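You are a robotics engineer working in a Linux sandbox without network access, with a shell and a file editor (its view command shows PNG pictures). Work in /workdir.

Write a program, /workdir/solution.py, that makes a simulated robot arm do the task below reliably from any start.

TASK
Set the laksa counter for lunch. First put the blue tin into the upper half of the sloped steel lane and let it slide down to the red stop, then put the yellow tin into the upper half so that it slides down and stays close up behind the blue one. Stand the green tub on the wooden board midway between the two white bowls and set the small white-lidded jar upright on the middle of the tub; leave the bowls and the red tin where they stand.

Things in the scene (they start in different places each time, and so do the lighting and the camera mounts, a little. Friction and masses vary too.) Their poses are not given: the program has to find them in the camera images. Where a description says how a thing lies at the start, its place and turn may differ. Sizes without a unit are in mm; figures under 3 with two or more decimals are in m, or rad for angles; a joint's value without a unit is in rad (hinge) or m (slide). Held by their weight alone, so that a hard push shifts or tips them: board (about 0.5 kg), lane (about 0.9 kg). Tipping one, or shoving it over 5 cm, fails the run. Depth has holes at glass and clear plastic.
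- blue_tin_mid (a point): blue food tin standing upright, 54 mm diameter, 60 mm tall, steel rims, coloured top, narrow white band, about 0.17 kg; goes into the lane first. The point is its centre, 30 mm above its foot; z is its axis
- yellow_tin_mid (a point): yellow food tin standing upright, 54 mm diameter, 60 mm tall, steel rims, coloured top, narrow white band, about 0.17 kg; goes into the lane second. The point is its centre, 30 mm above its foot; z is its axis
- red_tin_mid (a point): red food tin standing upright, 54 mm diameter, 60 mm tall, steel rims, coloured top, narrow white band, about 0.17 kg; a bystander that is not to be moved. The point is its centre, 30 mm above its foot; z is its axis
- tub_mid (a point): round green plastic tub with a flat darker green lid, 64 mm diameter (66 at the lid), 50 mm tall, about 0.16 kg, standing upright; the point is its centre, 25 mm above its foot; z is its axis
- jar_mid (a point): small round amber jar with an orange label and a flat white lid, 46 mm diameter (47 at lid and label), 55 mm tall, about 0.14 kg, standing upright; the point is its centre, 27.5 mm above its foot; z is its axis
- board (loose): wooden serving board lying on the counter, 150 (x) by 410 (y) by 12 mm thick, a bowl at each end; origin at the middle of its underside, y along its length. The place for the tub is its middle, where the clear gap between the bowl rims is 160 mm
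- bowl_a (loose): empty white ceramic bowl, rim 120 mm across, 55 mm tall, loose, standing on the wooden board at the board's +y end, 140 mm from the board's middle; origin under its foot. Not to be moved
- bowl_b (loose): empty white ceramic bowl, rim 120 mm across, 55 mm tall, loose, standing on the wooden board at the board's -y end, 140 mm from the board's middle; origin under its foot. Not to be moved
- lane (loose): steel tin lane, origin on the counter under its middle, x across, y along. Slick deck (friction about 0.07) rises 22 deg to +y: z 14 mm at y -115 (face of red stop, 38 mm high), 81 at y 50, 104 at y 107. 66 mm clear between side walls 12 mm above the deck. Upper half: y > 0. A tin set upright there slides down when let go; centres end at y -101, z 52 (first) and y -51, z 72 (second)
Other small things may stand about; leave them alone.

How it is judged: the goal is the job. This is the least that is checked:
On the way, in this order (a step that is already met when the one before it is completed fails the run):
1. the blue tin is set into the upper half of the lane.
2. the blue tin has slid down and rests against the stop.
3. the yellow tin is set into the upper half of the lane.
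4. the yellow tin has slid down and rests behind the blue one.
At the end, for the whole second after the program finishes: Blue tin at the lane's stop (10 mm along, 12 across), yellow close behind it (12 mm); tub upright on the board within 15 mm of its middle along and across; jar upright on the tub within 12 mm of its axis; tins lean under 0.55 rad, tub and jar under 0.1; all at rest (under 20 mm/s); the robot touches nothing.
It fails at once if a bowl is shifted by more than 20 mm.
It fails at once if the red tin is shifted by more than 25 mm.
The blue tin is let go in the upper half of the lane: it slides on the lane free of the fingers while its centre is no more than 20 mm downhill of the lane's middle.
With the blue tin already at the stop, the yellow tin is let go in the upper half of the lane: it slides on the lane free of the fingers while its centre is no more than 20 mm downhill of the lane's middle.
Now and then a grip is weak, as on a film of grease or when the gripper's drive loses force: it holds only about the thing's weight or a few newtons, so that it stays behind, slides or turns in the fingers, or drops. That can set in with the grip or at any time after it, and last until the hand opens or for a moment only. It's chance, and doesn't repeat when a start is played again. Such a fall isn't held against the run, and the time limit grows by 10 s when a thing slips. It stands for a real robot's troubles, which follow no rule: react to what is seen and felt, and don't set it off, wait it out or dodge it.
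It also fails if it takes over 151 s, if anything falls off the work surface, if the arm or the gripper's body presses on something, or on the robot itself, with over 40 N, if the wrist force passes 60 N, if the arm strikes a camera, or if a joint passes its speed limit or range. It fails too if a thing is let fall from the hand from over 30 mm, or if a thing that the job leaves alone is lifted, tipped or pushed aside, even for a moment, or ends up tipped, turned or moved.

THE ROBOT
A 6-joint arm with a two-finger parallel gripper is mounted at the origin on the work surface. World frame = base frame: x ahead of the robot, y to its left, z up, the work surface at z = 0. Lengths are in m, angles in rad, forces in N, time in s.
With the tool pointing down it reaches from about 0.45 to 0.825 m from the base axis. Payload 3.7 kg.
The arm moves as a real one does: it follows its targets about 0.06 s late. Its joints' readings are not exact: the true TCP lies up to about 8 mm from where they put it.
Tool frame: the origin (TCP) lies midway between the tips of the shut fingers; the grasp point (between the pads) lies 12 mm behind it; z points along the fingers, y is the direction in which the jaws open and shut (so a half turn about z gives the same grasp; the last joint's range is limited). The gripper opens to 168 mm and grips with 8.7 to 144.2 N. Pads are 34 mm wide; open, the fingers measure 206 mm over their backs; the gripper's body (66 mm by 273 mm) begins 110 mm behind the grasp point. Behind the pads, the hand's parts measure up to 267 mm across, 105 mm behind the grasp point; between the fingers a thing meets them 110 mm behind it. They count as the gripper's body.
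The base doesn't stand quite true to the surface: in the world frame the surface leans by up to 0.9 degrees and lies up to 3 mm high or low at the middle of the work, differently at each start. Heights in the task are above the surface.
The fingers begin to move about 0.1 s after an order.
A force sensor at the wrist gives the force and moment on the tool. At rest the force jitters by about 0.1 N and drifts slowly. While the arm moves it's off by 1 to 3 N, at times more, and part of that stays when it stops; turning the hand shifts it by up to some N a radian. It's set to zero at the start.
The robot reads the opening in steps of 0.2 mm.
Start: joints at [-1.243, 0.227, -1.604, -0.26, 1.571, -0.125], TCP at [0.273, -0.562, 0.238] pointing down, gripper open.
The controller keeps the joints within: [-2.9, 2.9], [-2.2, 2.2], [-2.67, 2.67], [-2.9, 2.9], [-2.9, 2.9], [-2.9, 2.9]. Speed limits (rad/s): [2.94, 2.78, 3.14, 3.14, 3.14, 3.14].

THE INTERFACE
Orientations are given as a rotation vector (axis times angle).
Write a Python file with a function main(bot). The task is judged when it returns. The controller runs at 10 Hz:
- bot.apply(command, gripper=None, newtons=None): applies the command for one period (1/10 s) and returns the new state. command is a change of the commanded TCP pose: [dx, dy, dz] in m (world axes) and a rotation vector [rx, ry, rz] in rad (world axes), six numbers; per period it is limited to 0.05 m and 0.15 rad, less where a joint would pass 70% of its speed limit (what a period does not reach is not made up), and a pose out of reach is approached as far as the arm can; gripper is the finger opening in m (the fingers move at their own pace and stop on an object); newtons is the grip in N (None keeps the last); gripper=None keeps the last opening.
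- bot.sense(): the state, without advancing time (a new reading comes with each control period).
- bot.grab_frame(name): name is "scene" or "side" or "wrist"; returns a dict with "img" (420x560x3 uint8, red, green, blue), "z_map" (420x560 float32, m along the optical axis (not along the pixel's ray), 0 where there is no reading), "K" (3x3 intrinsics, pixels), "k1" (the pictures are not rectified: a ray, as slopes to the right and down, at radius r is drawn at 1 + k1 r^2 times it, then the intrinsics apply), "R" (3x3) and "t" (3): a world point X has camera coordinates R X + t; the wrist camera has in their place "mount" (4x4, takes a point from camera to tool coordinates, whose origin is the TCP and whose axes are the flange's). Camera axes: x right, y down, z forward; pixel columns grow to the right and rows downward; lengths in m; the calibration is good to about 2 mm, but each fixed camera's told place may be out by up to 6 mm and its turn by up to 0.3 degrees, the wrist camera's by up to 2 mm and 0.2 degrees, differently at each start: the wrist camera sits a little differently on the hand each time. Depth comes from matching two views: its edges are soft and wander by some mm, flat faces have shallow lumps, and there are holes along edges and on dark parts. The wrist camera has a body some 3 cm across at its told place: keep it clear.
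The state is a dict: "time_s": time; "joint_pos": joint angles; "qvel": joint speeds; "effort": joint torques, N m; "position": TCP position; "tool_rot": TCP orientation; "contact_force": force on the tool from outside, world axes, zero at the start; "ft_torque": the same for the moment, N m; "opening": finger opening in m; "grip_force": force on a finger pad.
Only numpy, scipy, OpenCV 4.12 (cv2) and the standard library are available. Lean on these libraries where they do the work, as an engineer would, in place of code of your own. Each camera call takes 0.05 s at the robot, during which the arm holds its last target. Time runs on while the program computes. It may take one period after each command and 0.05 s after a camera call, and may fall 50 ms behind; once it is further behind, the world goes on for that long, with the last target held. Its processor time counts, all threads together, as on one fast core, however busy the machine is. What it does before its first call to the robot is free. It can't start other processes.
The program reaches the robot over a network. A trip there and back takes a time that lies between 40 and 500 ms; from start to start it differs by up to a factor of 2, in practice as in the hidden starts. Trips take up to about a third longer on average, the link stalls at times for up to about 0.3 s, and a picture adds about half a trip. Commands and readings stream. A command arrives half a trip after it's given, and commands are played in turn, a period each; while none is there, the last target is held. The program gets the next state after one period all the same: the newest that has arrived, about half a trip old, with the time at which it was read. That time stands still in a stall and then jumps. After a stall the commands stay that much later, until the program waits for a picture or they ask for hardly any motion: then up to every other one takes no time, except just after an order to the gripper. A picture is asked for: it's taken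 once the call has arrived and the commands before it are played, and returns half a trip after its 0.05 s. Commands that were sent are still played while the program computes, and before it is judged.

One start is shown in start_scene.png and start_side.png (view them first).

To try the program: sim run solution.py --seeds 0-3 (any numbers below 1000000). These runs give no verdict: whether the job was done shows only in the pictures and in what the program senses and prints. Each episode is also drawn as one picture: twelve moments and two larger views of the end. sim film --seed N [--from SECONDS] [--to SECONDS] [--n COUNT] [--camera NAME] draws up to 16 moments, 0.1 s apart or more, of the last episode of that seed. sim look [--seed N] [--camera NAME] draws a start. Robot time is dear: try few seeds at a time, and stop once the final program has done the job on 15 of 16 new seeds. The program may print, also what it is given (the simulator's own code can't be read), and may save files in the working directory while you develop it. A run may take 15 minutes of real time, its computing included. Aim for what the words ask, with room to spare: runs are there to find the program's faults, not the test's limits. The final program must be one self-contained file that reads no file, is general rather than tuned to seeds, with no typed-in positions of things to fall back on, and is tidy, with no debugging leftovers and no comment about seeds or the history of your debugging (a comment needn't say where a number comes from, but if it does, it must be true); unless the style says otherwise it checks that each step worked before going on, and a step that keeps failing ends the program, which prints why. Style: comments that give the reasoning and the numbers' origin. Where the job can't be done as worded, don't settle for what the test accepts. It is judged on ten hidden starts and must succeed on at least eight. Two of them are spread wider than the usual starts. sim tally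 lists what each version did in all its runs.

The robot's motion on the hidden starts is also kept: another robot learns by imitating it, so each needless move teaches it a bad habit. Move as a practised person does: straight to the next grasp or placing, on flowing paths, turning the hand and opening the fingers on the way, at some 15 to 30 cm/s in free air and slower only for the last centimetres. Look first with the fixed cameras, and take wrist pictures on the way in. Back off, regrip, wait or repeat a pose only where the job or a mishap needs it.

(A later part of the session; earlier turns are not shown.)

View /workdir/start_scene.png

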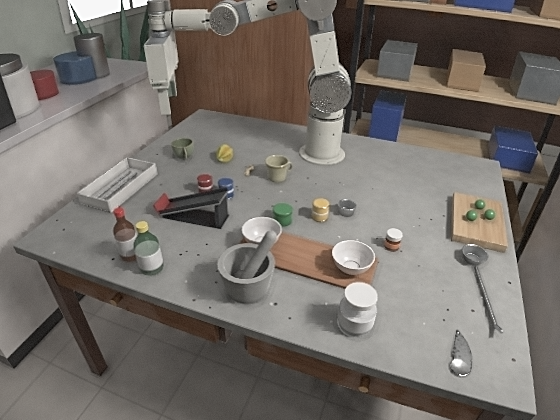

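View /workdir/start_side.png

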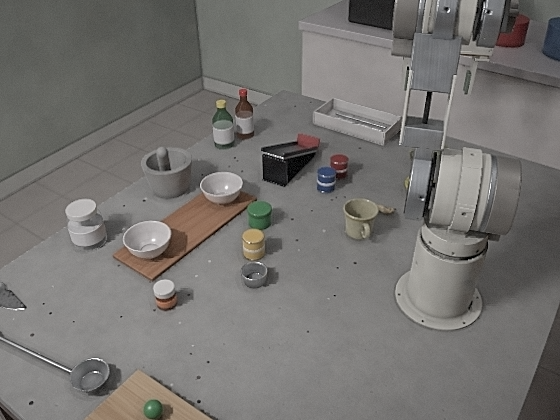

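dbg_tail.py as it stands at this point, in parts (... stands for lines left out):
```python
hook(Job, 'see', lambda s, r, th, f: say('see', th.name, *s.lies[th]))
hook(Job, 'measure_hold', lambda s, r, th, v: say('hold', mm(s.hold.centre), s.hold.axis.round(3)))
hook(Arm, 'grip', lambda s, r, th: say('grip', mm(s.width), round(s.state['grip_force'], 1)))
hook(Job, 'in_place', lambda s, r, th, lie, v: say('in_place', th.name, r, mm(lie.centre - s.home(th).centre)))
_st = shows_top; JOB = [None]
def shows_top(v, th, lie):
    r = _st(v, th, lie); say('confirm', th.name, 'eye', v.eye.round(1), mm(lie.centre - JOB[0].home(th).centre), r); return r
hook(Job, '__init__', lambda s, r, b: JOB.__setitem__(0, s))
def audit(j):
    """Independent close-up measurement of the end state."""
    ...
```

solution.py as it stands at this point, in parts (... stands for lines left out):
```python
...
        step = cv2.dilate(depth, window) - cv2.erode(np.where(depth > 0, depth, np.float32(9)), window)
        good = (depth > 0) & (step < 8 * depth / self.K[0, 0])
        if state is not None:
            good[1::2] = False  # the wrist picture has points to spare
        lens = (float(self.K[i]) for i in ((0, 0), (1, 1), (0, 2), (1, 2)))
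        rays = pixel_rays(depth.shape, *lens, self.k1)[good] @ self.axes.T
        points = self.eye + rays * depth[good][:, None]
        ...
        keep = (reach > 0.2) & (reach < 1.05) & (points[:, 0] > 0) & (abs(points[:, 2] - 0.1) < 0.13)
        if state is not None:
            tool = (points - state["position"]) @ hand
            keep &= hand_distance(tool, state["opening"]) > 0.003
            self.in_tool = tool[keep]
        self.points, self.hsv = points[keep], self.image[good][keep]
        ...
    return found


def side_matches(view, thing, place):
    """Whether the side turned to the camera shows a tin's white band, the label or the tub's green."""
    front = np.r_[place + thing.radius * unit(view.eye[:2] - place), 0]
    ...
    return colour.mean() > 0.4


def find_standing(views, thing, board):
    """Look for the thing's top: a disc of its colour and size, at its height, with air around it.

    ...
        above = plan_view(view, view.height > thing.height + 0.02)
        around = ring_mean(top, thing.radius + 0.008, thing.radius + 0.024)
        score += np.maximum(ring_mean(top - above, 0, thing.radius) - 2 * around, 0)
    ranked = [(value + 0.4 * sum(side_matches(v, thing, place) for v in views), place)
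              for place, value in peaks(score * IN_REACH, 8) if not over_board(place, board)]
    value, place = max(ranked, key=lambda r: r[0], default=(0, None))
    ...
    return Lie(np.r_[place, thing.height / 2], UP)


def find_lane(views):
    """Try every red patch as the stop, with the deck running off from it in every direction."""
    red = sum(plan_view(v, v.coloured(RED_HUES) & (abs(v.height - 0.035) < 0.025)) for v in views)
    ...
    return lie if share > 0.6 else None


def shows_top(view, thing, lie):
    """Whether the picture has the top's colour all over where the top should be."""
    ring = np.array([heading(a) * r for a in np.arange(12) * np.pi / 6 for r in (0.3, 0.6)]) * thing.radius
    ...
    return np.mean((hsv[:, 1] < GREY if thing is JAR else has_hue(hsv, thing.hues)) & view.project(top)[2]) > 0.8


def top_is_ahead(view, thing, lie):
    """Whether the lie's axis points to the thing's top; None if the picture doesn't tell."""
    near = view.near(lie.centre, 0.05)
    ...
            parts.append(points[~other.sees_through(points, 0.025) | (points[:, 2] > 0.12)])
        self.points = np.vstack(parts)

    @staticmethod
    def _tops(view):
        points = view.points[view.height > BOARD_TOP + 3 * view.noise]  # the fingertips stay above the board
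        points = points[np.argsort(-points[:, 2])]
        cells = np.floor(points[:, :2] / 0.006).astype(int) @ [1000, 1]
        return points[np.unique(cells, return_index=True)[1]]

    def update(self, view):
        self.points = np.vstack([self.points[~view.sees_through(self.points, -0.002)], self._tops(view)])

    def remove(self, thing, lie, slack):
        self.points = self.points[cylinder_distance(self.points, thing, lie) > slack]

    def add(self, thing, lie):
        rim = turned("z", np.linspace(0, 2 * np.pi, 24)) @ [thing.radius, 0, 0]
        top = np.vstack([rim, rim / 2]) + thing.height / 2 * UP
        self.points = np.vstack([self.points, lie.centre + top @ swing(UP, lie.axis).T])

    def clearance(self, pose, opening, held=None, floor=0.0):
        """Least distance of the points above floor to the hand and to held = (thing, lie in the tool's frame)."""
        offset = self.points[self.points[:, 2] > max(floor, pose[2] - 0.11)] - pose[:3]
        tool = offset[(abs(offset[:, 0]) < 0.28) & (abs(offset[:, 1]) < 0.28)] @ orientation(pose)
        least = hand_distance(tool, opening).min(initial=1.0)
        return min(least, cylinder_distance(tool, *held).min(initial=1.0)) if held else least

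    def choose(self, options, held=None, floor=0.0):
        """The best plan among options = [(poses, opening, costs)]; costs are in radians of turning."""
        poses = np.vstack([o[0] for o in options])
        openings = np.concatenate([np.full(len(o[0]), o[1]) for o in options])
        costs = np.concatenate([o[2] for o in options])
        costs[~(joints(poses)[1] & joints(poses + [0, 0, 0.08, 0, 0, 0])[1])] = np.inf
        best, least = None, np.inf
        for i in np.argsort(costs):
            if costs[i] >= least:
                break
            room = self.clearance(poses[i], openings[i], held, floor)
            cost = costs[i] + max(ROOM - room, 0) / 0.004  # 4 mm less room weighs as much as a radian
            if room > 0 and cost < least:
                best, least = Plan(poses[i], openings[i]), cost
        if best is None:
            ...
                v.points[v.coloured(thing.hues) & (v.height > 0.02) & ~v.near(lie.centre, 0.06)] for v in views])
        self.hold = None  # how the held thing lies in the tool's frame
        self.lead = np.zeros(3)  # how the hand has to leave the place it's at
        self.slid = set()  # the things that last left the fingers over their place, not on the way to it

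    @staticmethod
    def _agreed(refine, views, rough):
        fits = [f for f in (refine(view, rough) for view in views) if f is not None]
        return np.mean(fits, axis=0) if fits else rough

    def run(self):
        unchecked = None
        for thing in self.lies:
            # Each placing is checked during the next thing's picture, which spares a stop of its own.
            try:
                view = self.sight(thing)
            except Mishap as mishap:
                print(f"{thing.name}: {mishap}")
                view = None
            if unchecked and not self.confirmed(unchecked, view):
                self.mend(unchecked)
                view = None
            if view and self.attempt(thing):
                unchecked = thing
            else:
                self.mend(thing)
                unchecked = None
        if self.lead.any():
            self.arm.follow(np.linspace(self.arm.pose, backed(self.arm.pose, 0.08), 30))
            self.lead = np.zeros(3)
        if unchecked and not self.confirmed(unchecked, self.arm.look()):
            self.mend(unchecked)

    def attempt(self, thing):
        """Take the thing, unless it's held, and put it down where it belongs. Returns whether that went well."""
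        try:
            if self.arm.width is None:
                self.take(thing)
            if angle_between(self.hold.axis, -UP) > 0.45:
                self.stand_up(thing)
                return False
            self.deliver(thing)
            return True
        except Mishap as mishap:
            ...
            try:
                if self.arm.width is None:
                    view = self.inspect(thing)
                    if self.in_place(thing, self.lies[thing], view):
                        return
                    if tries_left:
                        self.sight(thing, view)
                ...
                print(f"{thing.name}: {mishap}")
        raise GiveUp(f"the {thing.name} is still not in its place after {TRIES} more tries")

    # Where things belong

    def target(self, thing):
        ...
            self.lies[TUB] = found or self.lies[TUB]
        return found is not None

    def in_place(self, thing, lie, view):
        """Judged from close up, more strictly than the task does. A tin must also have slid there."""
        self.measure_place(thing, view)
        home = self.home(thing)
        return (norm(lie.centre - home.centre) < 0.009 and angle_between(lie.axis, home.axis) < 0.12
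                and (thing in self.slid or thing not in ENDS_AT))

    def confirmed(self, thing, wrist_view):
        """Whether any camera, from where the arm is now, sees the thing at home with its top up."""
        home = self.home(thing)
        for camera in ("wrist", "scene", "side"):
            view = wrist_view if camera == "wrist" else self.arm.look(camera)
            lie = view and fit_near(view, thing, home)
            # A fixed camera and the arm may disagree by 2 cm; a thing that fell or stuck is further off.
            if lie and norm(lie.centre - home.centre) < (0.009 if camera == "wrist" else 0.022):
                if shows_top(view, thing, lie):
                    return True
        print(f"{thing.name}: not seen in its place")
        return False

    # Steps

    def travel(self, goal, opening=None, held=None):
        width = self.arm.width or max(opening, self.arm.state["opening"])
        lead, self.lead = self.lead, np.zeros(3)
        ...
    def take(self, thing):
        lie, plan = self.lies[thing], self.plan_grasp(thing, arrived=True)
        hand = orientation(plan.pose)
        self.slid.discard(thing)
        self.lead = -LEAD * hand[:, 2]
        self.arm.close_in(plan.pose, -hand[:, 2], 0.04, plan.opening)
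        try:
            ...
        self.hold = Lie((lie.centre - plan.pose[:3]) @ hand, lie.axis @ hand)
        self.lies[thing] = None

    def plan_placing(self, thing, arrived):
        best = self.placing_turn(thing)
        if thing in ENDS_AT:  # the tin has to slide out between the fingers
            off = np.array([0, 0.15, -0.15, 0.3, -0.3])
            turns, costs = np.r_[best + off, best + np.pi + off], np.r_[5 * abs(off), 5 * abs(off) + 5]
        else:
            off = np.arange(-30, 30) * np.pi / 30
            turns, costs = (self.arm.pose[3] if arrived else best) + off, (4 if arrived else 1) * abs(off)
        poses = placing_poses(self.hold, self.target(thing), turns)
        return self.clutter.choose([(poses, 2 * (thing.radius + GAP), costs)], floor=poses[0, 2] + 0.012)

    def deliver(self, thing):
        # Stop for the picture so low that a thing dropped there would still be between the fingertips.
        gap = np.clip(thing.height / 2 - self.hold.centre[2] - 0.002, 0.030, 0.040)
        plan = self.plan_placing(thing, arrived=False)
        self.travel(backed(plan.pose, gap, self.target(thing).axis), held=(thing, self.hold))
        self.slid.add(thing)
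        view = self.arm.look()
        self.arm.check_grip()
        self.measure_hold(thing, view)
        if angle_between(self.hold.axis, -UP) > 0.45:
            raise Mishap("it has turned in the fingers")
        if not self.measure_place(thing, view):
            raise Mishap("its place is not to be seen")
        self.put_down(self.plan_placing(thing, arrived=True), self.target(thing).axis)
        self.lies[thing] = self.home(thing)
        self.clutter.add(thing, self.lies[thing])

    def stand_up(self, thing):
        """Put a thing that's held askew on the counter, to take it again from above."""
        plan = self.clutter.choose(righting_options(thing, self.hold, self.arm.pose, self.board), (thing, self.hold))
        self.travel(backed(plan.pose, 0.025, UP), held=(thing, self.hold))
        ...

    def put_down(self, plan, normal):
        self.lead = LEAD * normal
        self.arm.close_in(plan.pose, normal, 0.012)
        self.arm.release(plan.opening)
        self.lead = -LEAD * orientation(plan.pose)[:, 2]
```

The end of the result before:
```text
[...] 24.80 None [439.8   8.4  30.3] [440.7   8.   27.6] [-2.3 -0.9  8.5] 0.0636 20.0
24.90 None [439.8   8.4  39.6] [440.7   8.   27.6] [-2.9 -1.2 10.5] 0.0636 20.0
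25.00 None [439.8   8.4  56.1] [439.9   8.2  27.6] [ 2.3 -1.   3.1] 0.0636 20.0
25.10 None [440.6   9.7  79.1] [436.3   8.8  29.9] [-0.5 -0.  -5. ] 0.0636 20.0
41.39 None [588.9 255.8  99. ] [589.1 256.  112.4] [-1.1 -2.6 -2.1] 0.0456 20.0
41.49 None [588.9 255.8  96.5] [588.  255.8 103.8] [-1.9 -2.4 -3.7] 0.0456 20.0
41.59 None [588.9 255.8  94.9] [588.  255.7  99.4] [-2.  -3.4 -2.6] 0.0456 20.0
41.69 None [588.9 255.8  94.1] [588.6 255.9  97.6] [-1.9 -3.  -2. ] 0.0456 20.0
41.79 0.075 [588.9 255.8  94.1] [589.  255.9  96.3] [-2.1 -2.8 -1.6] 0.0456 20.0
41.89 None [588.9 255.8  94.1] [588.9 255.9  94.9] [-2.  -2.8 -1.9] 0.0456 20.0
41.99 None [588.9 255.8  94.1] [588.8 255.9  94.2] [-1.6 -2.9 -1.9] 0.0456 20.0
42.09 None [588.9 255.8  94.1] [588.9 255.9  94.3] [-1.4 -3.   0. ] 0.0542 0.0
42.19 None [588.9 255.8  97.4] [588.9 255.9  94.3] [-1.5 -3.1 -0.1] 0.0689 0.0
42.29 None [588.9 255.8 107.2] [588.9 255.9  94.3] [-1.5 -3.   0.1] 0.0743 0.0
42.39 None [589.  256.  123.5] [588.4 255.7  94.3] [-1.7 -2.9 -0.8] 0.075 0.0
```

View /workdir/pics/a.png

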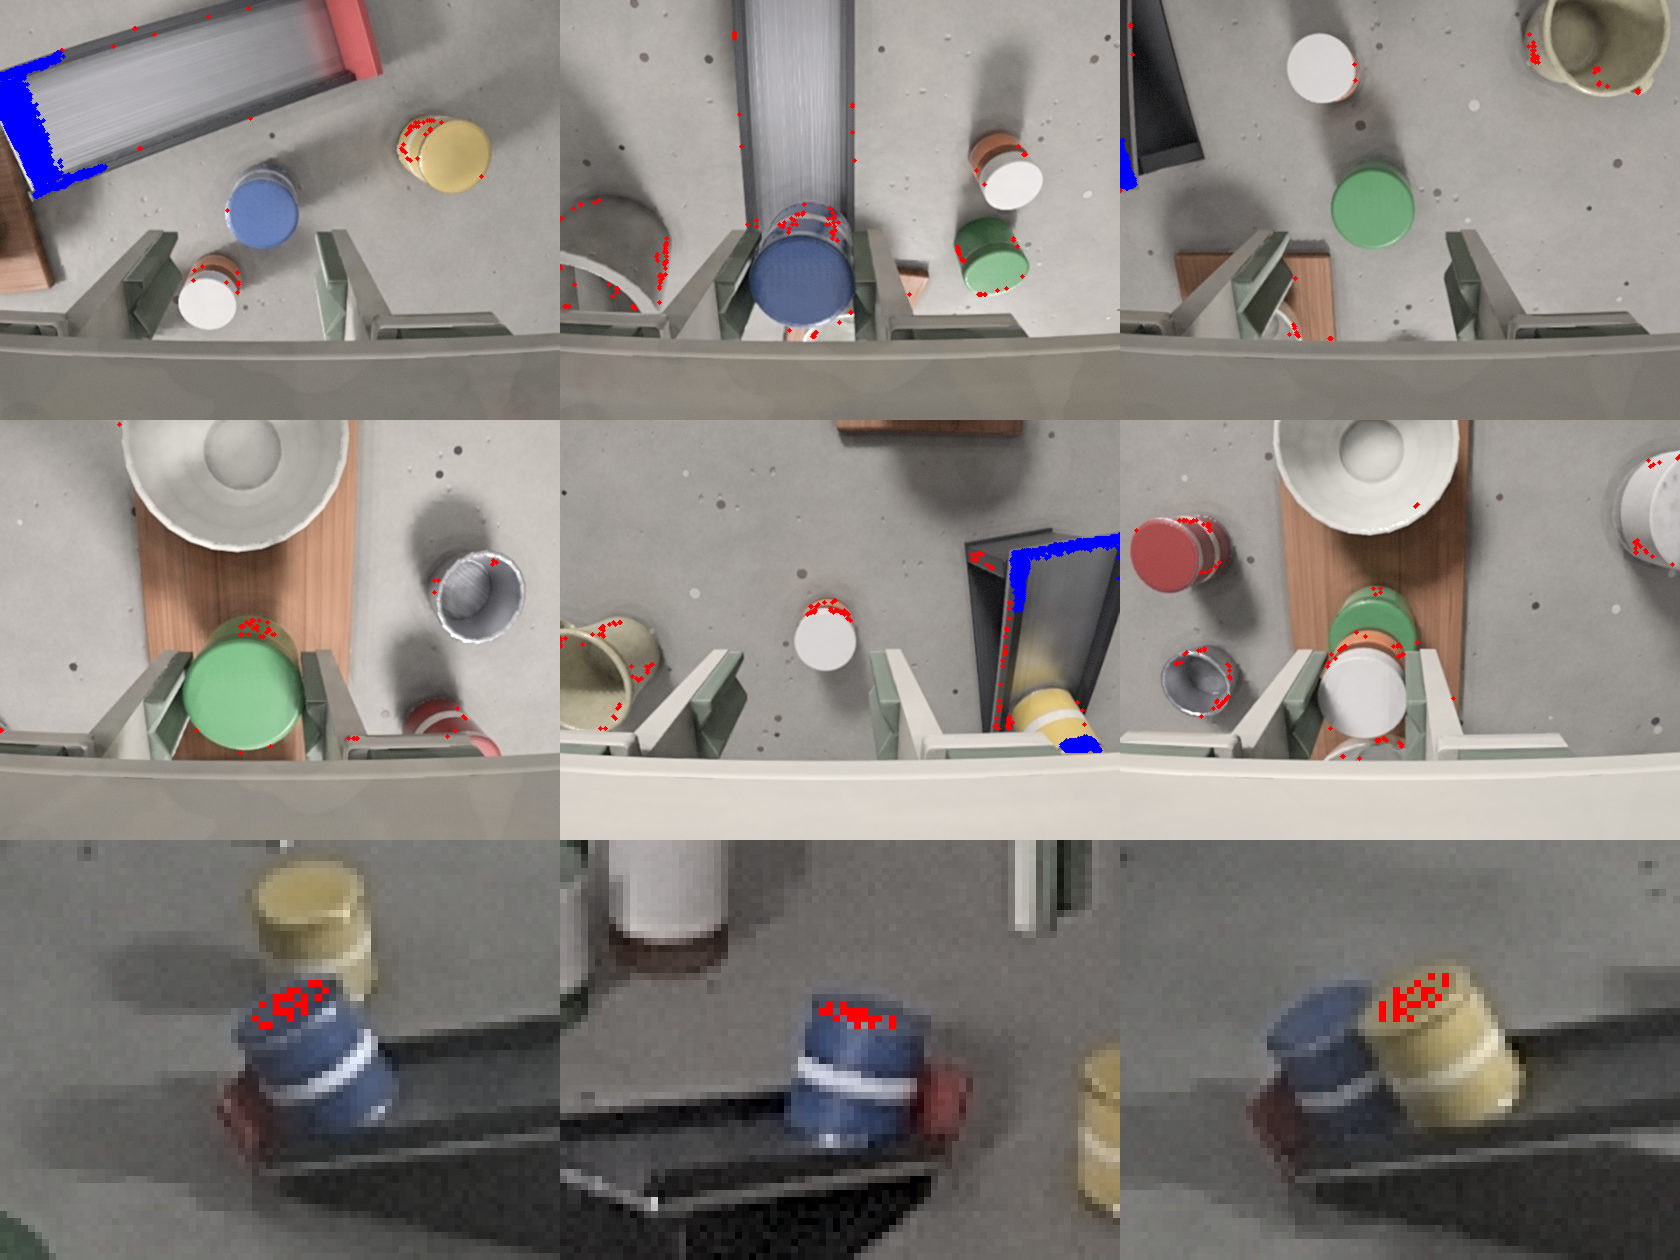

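```bash
cd /workdir; cat > ed.py <<'E'
class Ed:
    def __init__(s,f='solution.py'): s.f=f; s.s=open(f).read()
    def r(s,a,b):
        assert s.s.count(a)==1,(s.s.count(a),a); s.s=s.s.replace(a,b)
    def between(s,a,b,new):
        i=s.s.index(a); j=s.s.index(b,i); s.s=s.s[:i]+new+s.s[j:]
    def save(s): open(s.f,'w').write(s.s)
E
rm -f part1.py part2.py; python3 - <<'E'
from ed import Ed
e=Ed()
e.r('''            good[1::2] = False  # the wrist picture has points to spare
''','''            # The wrist picture has points to spare: drop the stray ones along the hand, and every other row.
            good = cv2.morphologyEx(good.astype(np.uint8), cv2.MORPH_OPEN, window) > 0
            good[1::2] = False
''')
e.r('''keep &= hand_distance(tool, state["opening"]) > 0.003''','''keep &= hand_distance(tool, state["opening"]) > np.where(tool[:, 2] < -0.06, 0.015, 0.003)''')
e.between('def side_matches(','def find_standing(','''def side_matches(view, thing, lie):
    """How much of the side facing the camera has the right look: a tin's white band, else the thing's colour."""
    sideways = unit(np.cross(lie.axis, view.eye - lie.centre))
    front = np.cross(sideways, lie.axis)
    line = lie.centre + np.outer(np.linspace(-0.36, 0.36, 21) * thing.height, lie.axis)
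    matches = []
    for turn in (-0.5, -0.25, 0, 0.25, 0.5):
        colour = has_hue(view.colours_at(line + thing.radius * unit(front + turn * sideways)), thing.hues)
        banded = colour[:6].any() and not colour[5:16].all() and colour[15:].any()
        matches.append(banded if thing in (BLUE, YELLOW) else colour.mean() > 0.4)
    return np.mean(matches)


''')
e.between('    ranked = [(value','def find_lane(','''    ranked = []
    for place, value in peaks(score * IN_REACH, 8):
        if not over_board(place, board):
            lie = Lie(np.r_[place, thing.height / 2], UP)
            ranked.append((value + 0.4 * sum(side_matches(view, thing, lie) for view in views), lie))
    value, lie = max(ranked, key=lambda r: r[0], default=(0, None))
    if value < 0.3:  # a whole top seen by one camera scores about 0.6
        raise GiveUp(f"the {thing.name} is not to be seen")
    return lie


''')
e.between('def shows_top(','def top_is_ahead(','')
e.between('    def confirmed(','    # Steps','''    def confirmed(self, thing, wrist_view):
        """Whether any camera, from where the arm is now, sees the thing standing at home."""
        home = self.home(thing)
        lie = wrist_view and fit_near(wrist_view, thing, home, hold_axis=False)
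        if lie and self.is_home(thing, lie):
            return True
        for camera in ("scene", "side"):
            view = self.arm.look(camera)
            lie = fit_near(view, thing, home)
            # A fixed camera and the arm may disagree by 2 cm; a thing that fell or stuck is further off.
            if lie and norm(lie.centre - home.centre) < 0.025 and side_matches(view, thing, lie) > 0.7:
                return True
        print(f"{thing.name}: not seen in its place")
        return False

''')
e.between('    def in_place(','    def confirmed(','''    def is_home(self, thing, lie):
        """For a lie measured from close up; stricter than the task."""
        home = self.home(thing)
        return norm(lie.centre - home.centre) < 0.009 and angle_between(lie.axis, home.axis) < 0.09

''')
e.r('''                    if self.in_place(thing, self.lies[thing], view):
''','''                    self.measure_place(thing, view)
                    if self.is_home(thing, self.lies[thing]) and thing not in self.yet_to_slide:
''')
e.r("self.slid = set()  # the things that last left the fingers over their place, not on the way to it","self.yet_to_slide = set(ENDS_AT)  # a tin that drops into the lane on the way hasn't been put in at the top")
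e.r("        self.slid.discard(thing)\n","")
e.r("self.slid.add(thing)","self.yet_to_slide.discard(thing)")
e.between('    def run(self):','        if self.lead.any():','''    def run(self):
        unchecked = None
        for thing in (BLUE, YELLOW, TUB, JAR):
            # Each placing is checked during the next thing's picture, which spares a stop of its own.
            view = self.tried(self.sight, thing)
            if unchecked and not self.confirmed(unchecked, view):
                if view:
                    self.clutter.add(thing, self.lies[thing])
                self.mend(unchecked)
                view = view and self.tried(self.sight, thing)
            unchecked = thing if view and self.tried(self.transfer, thing) else None
            if not unchecked:
                self.mend(thing)
''')
e.between('    def attempt(','    # Where things belong','''    @staticmethod
    def tried(step, thing):
        """The step's result, or None after a mishap."""
        try:
            return step(thing)
        except Mishap as mishap:
            print(f"{thing.name}: {mishap}")
            return None

    def transfer(self, thing):
        """Take the sighted thing, unless it's held, and put it down. Returns whether that was in its place."""
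        if self.arm.width is None:
            self.take(thing)
        if angle_between(self.hold.axis, -UP) > ASKEW:
            self.set_aside(thing)
            return False
        self.deliver(thing)
        return True

    def mend(self, thing):
        """Find the thing, wherever it has got to, and keep at it until the wrist camera sees it at home."""
        for tries_left in range(TRIES, -1, -1):
            try:
                if self.arm.width is None:
                    view = self.inspect(thing)
                    self.measure_place(thing, view)
                    if self.is_home(thing, self.lies[thing]) and thing not in self.yet_to_slide:
                        self.clutter.add(thing, self.lies[thing])
                        return
                    if tries_left:
                        self.sight(thing, view)
                if tries_left:
                    self.transfer(thing)
            except Mishap as mishap:
                print(f"{thing.name}: {mishap}")
        raise GiveUp(f"the {thing.name} is still not in its place after {TRIES} more tries")

''')
e.r("def stand_up(self, thing):\n        \"\"\"Put a thing that's held askew on the counter, to take it again from above.","def set_aside(self, thing):\n        \"\"\"Put the held thing on the counter, upright if it can be, to take it again from above.")
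e.r("-UP) > 0.45:","-UP) > ASKEW:")
e.r("TRIES = 6 ","ASKEW = 0.45  # up to this lean in the fingers a thing is placed as it is; the camera still sees its place\nPRESS = 0.0015  # lower it this far past the measured touch, which covers the measuring error\nTRIES = 6 ")
e.r('''            raise Mishap("its place is not to be seen")
''','''            raise Mishap("its place is not to be seen")
''')
e.r('''        if not self.measure_place(thing, view):
''','''        seen = self.measure_place(thing, view)
        if thing is JAR and not (seen and self.is_home(TUB, self.lies[TUB])):
            self.set_aside(JAR)
            self.mend(TUB)
            raise Mishap("the tub had to be seen to first")
        if not seen:
''')
e.r("self.arm.close_in(plan.pose, normal, 0.012)","self.arm.close_in(backed(plan.pose, -PRESS, normal), normal, 0.010)")
e.between('    def plan_placing(','    def deliver(','''    def plan_placing(self, thing, arrived):
        best, now = self.placing_turn(thing), self.arm.pose[3]
        if thing in ENDS_AT:  # nearly square to the lane, as the tin has to slide out between the fingers
            off = np.array([0, 0.15, -0.15, 0.3, -0.3])
            turns, costs = np.r_[best + off, best + np.pi + off], np.r_[8 * abs(off), 8 * abs(off) + 6]
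        else:
            turns = (now if arrived else best) + np.arange(-30, 30) * np.pi / 30
            costs = 1.5 * abs(np.sin(turns - best))  # across the board the fingers are furthest from the bowls
        poses = placing_poses(self.hold, self.target(thing), turns)
        costs += (4 if arrived else 1) * abs(poses[:, 3] - now)
        options = [(poses, 2 * (thing.radius + GAP), costs)]
        if thing not in ENDS_AT:
            options.append((poses, 2 * (thing.radius + NARROW_GAP), costs + 0.5))
        # What it's put on, the lane's walls included, lies below the floor given here and isn't in the way.
        return self.clutter.choose(options, floor=poses[0, 2] + 0.012)

''')
e.save()
e=Ed('dbg_tail.py')
e.between("hook(Job, 'in_place'","hook(Job, '__init__'",'''hook(Job, 'is_home', lambda s, r, th, lie: say('is_home', th.name, r, mm(lie.centre - s.home(th).centre), round(float(angle_between(lie.axis, s.home(th).axis)), 3)))
_st = side_matches; JOB = [None]
def side_matches(v, th, lie):
    r = _st(v, th, lie)
    if JOB[0]: say('confirm', th.name, 'eye', v.eye.round(1), mm(lie.centre - JOB[0].home(th).centre), r)
    return r
hook(Clutter, 'route', lambda s, r, *a: say('  route top', mm(r[:, 2].max())))
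hook(Arm, 'release', lambda s, r, o: say('  release Fz', np.array([l[2]['contact_force'][2] for l in SPY[0].log[-8:]]).round(1)))
''')
e.save()
E
cat solution.py dbg_tail.py > dbg.py; echo "AUDIT = True" >> dbg.py; time sim run dbg.py --seeds 1,8 ; sim tally | tail -2
```

```text
seed 1: ran (93.67 s, 1.94 s of it while the program computed)
  peaks (forces smoothed over 0.04 s; joint_speed as a share of its limit): {'wrist_N': 7.35, 'joint_speed': 0.51}
  printed:
    [0.7]   plan [ 0.49   0.39   0.02  -1.606  0.    -0.   ] open 82.0 room 61.2
    [0.7]   route top 238.0
    [5.0] see blue tin [0.4905 0.3886 0.0302] [0. 0. 1.]
    [5.0]   plan [ 0.491  0.389  0.02  -1.606  0.    -0.   ] open 82.0 room 55.5
    [6.5] grip 53.6 20.0
    [6.5]   plan [ 0.625  0.22   0.102 -1.606  0.384 -0.013] open 82.0 room 45.0
    [6.5]   route top 180.0
    [8.7] hold [-1.1 -1.  -7.3] [ 0.006 -0.008 -1.   ]
    [8.7]   plan [ 0.629  0.227  0.104 -1.603  0.377 -0.02 ] open 82.0 room 65.1
    [9.9]   release Fz [-2.8 -4.2 -3.2 -2.7 -2.3 -2.5 -2.3 -0.1]
    [9.9]   plan [ 0.506 -0.394  0.02  -1.601  0.    -0.   ] open 82.0 room 23.2
    [9.9]   route top 169.2
    [13.1] see yellow tin [ 0.5102 -0.4047  0.0302] [0. 0. 1.]
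    [13.4] confirm blue tin eye [1.5 0.3 0.8] [ -0.7 -11.5   0.9] 1.0
    [13.4]   plan [ 0.51  -0.405  0.02  -1.601  0.    -0.   ] open 82.0 room 50.7
    [14.9] grip 53.6 20.0
    [14.9]   plan [ 0.63   0.229  0.102 -1.601  0.384 -0.012] open 82.0 room 36.5
    [14.9]   route top 168.0
    [18.4] hold [ 0.  -0.7 -7.8] [-0.005 -0.003 -1.   ]
    [18.4]   plan [ 0.628  0.221  0.104 -1.601  0.389 -0.014] open 82.0 room 58.6
    [19.5]   release Fz [-2.3 -3.3 -2.9 -2.6 -2.1 -2.5 -2.5 -0.5]
    [19.5]   plan [ 0.466 -0.126  0.02  -1.462  0.    -0.   ] open 93.0 room 46.6
    [19.5]   route top 166.2
    [21.8] see green tub [ 0.4666 -0.1325  0.0248] [0. 0. 1.]
    [22.1] confirm yellow tin eye [1.5 0.3 0.8] [-1.7 -7.8  0.7] 0.0
    [22.3] confirm yellow tin eye [-0.2  0.9  0.9] [-3.2 -7.2  2.7] 0.2
    yellow tin: not seen in its place
    [22.3]   route top 183.4
    [24.2] see yellow tin [0.6262 0.1188 0.0721] [-0.0127 -0.3784  0.9256]
    [24.2] is_home yellow tin True [-0.2 -1.3 -0.2] 0.004
    [24.2]   plan [ 0.467 -0.132  0.02  -1.462  0.    -0.   ] open 93.0 room 54.3
    [24.2]   route top 176.0
    [26.1] see green tub [ 0.468  -0.1325  0.0249] [0. 0. 1.]
    [26.1]   plan [ 0.468 -0.132  0.02  -1.462  0.    -0.   ] open 93.0 room 54.5
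    [27.6] grip 63.6 20.0
    [27.6]   plan [ 0.66  -0.279  0.032 -1.462  0.    -0.   ] open 93.0 room 39.7
    [27.6]   route top 132.0
    green tub: it slipped out of the fingers
    [28.9]   route top 147.7
    [29.9] see green tub [ 0.4642 -0.1328  0.0249] [ 0.0048  0.0012 -1.    ]
    [29.9] is_home green tub False [-202.9  142.2  -12.1] 3.137
    [29.9]   plan [ 0.464 -0.133  0.029 -1.464 -0.744 -0.085] open 93.0 room 30.2
    [29.9]   route top 140.6
    [31.4] see green tub [ 0.4667 -0.1315  0.0249] [-0.0027 -0.0032 -1.    ]
    [31.4]   plan [ 0.467 -0.132  0.029 -1.463 -0.749 -0.078] open 93.0 room 26.0
    [32.9] grip 63.6 20.0
    [32.9]   plan [ 0.466 -0.135  0.032 -1.745  0.808 -0.143] open 93.0 room 46.9
    [33.0]   route top 312.0
    [36.4] hold [-6.3 -0.1  4.6] [-0.681  0.004  0.732]
    [37.5]   release Fz [-3.9 -3.7 -2.6 -2.8 -2.3 -2.4 -2.7 -1.1]
    [37.6]   route top 228.0
    [40.1] see green tub [ 0.4704 -0.1269  0.0313] [-0.1833 -0.9829  0.0176]
    [40.1] is_home green tub False [-197.3  149.7   -5.7] 1.553
    [40.1]   plan [ 0.47  -0.127  0.026 -1.755  0.786 -0.147] open 93.0 room 48.4
    [40.1]   route top 216.0
    [42.0] see green tub [ 0.4701 -0.1293  0.0312] [-0.1714 -0.9851  0.0102]
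    [42.0]   plan [ 0.47  -0.129  0.026 -1.743  0.788 -0.137] open 93.0 room 48.3
    [43.5] grip 63.8 20.0
    [43.5]   plan [ 0.469 -0.135  0.025 -1.745 -0.749  0.132] open 93.0 room 25.4
    [43.6]   route top 312.0
    [47.0] hold [-4.7 -0.6 -2.7] [ 0.692 -0.018 -0.722]
    [48.0]   release Fz [ 1.8 -0.  -2.2 -1.2 -0.5 -0.2 -0.8  1.4]
    [48.0]   route top 312.0
    [51.0] see green tub [ 0.474  -0.1328  0.0249] [-0.0015 -0.0032  1.    ]
    [51.0] is_home green tub False [-193.5  143.3  -12.1] 0.004
    [51.0]   plan [ 0.474 -0.133  0.02  -1.745  0.003 -0.001] open 93.0 room 42.5
    [51.0]   plan [ 0.474 -0.133  0.02  -1.745  0.003 -0.001] open 93.0 room 42.5
    [52.6] grip 63.6 20.0
    [52.6]   plan [ 0.668 -0.276  0.032 -1.462  0.    -0.   ] open 93.0 room 32.0
    [52.6]   route top 132.0
    [54.8] hold [ 1.5 -0.3 -2.8] [-0.008 -0.002 -1.   ]
    [54.8]   plan [ 0.667 -0.272  0.034 -1.462  0.008 -0.001] open 93.0 room 32.4
    [55.9]   release Fz [-2.1 -2.1 -2.1 -1.3 -1.1 -1.   3.7  0.4]
    [55.9]   route top 147.8
    [57.3] see green tub [ 0.6714 -0.272   0.0369] [ 0.0024  0.0004 -1.    ]
    [57.3] is_home green tub False [ 3.3  1.6 -0.1] 3.139
    [57.3]   plan [ 0.671 -0.272  0.041 -1.463 -0.745 -0.083] open 93.0 room 16.6
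    [57.3]   route top 142.1
    [58.8] see green tub [ 0.6689 -0.2716  0.0369] [ 0.0047  0.0005 -1.    ]
    [58.8]   plan [ 0.669 -0.272  0.041 -1.465 -0.745 -0.085] open 93.0 room 27.2
    [60.2] grip 63.6 20.0
    [60.2]   plan [ 0.467 -0.275  0.032 -2.094  0.711 -0.41 ] open 93.0 room 24.0
    [60.2]   route top 103.5
    [62.7] hold [-6.9 -1.2  3.7] [-0.678  0.009  0.735]
    [63.8]   release Fz [-2.5 -3.7 -3.  -2.4 -2.4 -2.9 -2.4 -0.8]
    [63.8]   route top 312.0
    [66.8] see green tub [ 0.4741 -0.2672  0.0314] [-0.5038 -0.8637  0.0144]
    [66.8] is_home green tub False [-194.     6.4   -5.6] 1.556
    [66.8]   plan [ 0.474 -0.267  0.026 -2.099  0.691 -0.403] open 93.0 room 36.8
    [67.0]   route top 312.0
    [69.6] see green tub [ 0.4717 -0.27    0.0309] [-0.4961 -0.8682  0.0097]
    [69.6]   plan [ 0.472 -0.27   0.026 -2.09   0.695 -0.397] open 93.0 room 33.8
    [71.1] grip 63.6 20.0
    [71.1]   plan [ 0.469 -0.275  0.025 -2.094 -0.659  0.381] open 93.0 room 36.5
    [71.1]   route top 89.6
    [73.5] hold [-5.3 -1.4 -3.7] [ 0.69  -0.015 -0.724]
    [74.5]   release Fz [ 0.7 -1.5 -1.8 -1.3 -0.5 -0.9 -0.8  0.8]
    [74.5]   route top 312.0
    [77.5] see green tub [ 0.4732 -0.2716  0.0248] [ 0.0076 -0.0035 -1.    ]
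    [77.5] is_home green tub False [-194.9    2.   -12.2] 3.133
    [77.5]   plan [ 0.473 -0.272  0.029 -2.091  0.647 -0.381] open 93.0 room 38.8
    [77.7]   route top 288.0
    [80.1] see green tub [ 0.4719 -0.2747  0.0247] [ 0.0033 -0.002  -1.    ]
    [80.1]   plan [ 0.472 -0.275  0.029 -2.09   0.649 -0.376] open 93.0 room 35.8
    [81.6] grip 63.6 20.0
    [81.6]   plan [ 0.474 -0.271  0.032 -2.094 -0.711  0.41 ] open 93.0 room 31.2
    [81.6]   route top 93.8
    [84.0] hold [ 1.8 -1.1  3.1] [ 0.668 -0.003  0.744]
    [85.0]   release Fz [ 0.7 -1.4 -2.3 -0.9 -0.7 -0.6 -0.9  1.1]
    [85.0]   route top 142.5
    [86.8] see green tub [ 0.4738 -0.2763  0.0313] [0.5238 0.8516 0.0202]
    [86.8] is_home green tub False [-194.3   -2.7   -5.7] 1.551
    Stopped: the green tub is still not in its place after 6 more tries.
    t_end 86.8167
    [86.8]   route top 197.4
    AUDIT blue tin (array([1.6, 0.2, 0.2]), 0.38)
    AUDIT yellow tin (array([ 2.5, -0.8, -0.2]), 0.39)
    [89.8]   route top 210.4
    AUDIT tub None jar None
    /workdir/data/run_151878.pkl
seed 8: ran (50.12 s, 0.86 s of it while the program computed)
  peaks (forces smoothed over 0.04 s; joint_speed as a share of its limit): {'wrist_N': 11.53, 'joint_speed': 0.45}
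  printed:
    [1.0]   plan [ 0.418 -0.07   0.02  -1.604  0.    -0.   ] open 82.0 room 24.8
    [1.0]   route top 238.3
    [3.9] see blue tin [ 0.421  -0.0723  0.0306] [0. 0. 1.]
    [3.9]   plan [ 0.421 -0.072  0.021 -1.604  0.    -0.   ] open 82.0 room 20.0
    [5.5] grip 53.6 20.0
    [5.5]   plan [ 0.548 -0.136  0.102 -1.604  0.384 -0.013] open 82.0 room 30.0
    [5.5]   route top 180.0
    [7.5] hold [-1.8  0.3 -8.1] [-0.    -0.003 -1.   ]
    [7.6]   plan [ 0.554 -0.143  0.103 -1.613  0.384 -0.019] open 82.0 room 36.5
    [8.9]   release Fz [-3.3 -4.  -2.8 -2.7 -2.   5.9  5.  -0.8]
    [8.9]   plan [ 0.478  0.078  0.02  -1.613  0.    -0.   ] open 82.0 room 58.6
    [8.9]   route top 163.4
    [11.1] see yellow tin [0.4701 0.0792 0.0305] [0. 0. 1.]
    [11.5] confirm blue tin eye [1.5 0.4 0.8] [ 1.9 -7.3 -2.3] 1.0
    [11.5]   plan [ 0.47   0.079  0.021 -1.613  0.    -0.   ] open 82.0 room 68.1
    [13.1] grip 53.6 20.0
    [13.1]   plan [ 0.554 -0.14   0.102 -1.613  0.384 -0.016] open 82.0 room 33.2
    [13.1]   route top 192.0
    [15.5] hold [-0.7  0.  -8.9] [ 0.006  0.001 -1.   ]
    [15.5]   plan [ 0.554 -0.147  0.103 -1.615  0.378 -0.016] open 82.0 room 39.9
    [16.8]   release Fz [-3.6 -3.1 -1.8 -1.5 -1.8  4.6  6.3 -0.2]
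    [16.8]   plan [ 0.494  0.302  0.02  -1.502  0.    -0.   ] open 93.0 room 19.2
    [16.8]   route top 167.0
    [19.8] see green tub [0.4958 0.3053 0.0251] [0. 0. 1.]
    [20.2] confirm yellow tin eye [1.5 0.4 0.8] [ 1.9  0.7 -1.4] 0.0
    [20.6] confirm yellow tin eye [-0.2  0.9  0.9] [-11.3  -0.7  14. ] 0.0
    yellow tin: not seen in its place
    [20.6]   route top 185.5
    [23.5] see yellow tin [ 0.55   -0.2468  0.0725] [-0.0127 -0.3796  0.925 ]
    [23.5] is_home yellow tin True [-1.2 -1.1  0.2] 0.006
    [23.5]   plan [ 0.496  0.305  0.02  -1.502  0.    -0.   ] open 93.0 room 14.5
    [23.5]   route top 174.9
    [26.4] see green tub [0.4971 0.3052 0.0252] [0. 0. 1.]
    [26.4]   plan [ 0.497  0.305  0.02  -1.502  0.    -0.   ] open 93.0 room 16.7
    [28.0] grip 63.6 20.0
    [28.0]   plan [ 0.654  0.212  0.032 -1.502  0.    -0.   ] open 93.0 room 50.7
    [28.0]   route top 120.0
    [30.0] hold [-0.8  0.4 -3.5] [ 0.005  0.002 -1.   ]
    [30.0]   plan [ 0.657  0.222  0.034 -1.502 -0.005  0.002] open 93.0 room 44.7
    [31.2]   release Fz [-1.5 -3.5 -2.7 -1.8 -1.5 -2.1  4.2  0. ]
    [31.2]   plan [ 0.346 -0.238  0.02  -1.502  0.    -0.   ] open 75.0 room 43.6
    [31.3]   route top 156.0
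    [34.5] see jar [ 0.3534 -0.2426  0.0277] [0. 0. 1.]
    [34.9] confirm green tub eye [1.5 0.4 0.8] [ 5.6 -9.2  0.7] 0.2
    [35.3] confirm green tub eye [-0.2  0.9  0.9] [ -4.  -13.9  -0.9] 1.0
    [35.3]   plan [ 0.353 -0.243  0.02  -1.502  0.    -0.   ] open 75.0 room 39.1
    [36.9] grip 45.6 20.0
    [36.9]   plan [ 0.656  0.223  0.082 -1.502  0.    -0.   ] open 75.0 room 89.0
    [37.0]   route top 168.0
    [40.4] hold [-0.8 -1.4 -5.4] [-0.002  0.003 -1.   ]
    [40.4] is_home green tub True [1.5 0.3 0.3] 0.0
    [40.4]   plan [ 0.657  0.222  0.084 -1.502  0.002  0.003] open 75.0 room 91.1
    [41.6]   release Fz [-1.9 -3.  -1.8 -1.7 -2.1 -1.9  1.4  0.1]
    [42.8] is_home jar True [0.3 0.  0.2] 0.005
    The counter is set.
    t_end 42.7833
    [42.8]   route top 199.7
    AUDIT blue tin (array([ 4.5, -1.2,  0.2]), 0.39)
    AUDIT yellow tin (array([ 3. , -0.4,  0.6]), 0.39)
    [45.9]   route top 210.8
    AUDIT tub [1.2 2.9 0.4] jar [-0.6 -3.   0.2]
    /workdir/data/run_151370.pkl
seed 1 drawn, picture: /workdir/pics/film_20_1.png
seed 8 drawn, picture: /workdir/pics/film_20_8.png
2 run
version 5, dbg.py: 2 runs, on seeds 1,8; peak wrist force 12 N, highest fall 5 mm, largest shift of a thing to be left alone 0 mm
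The program as it stands hasn't run.

real	1m46.445s
user	0m0.021s
sys	0m0.012s
```

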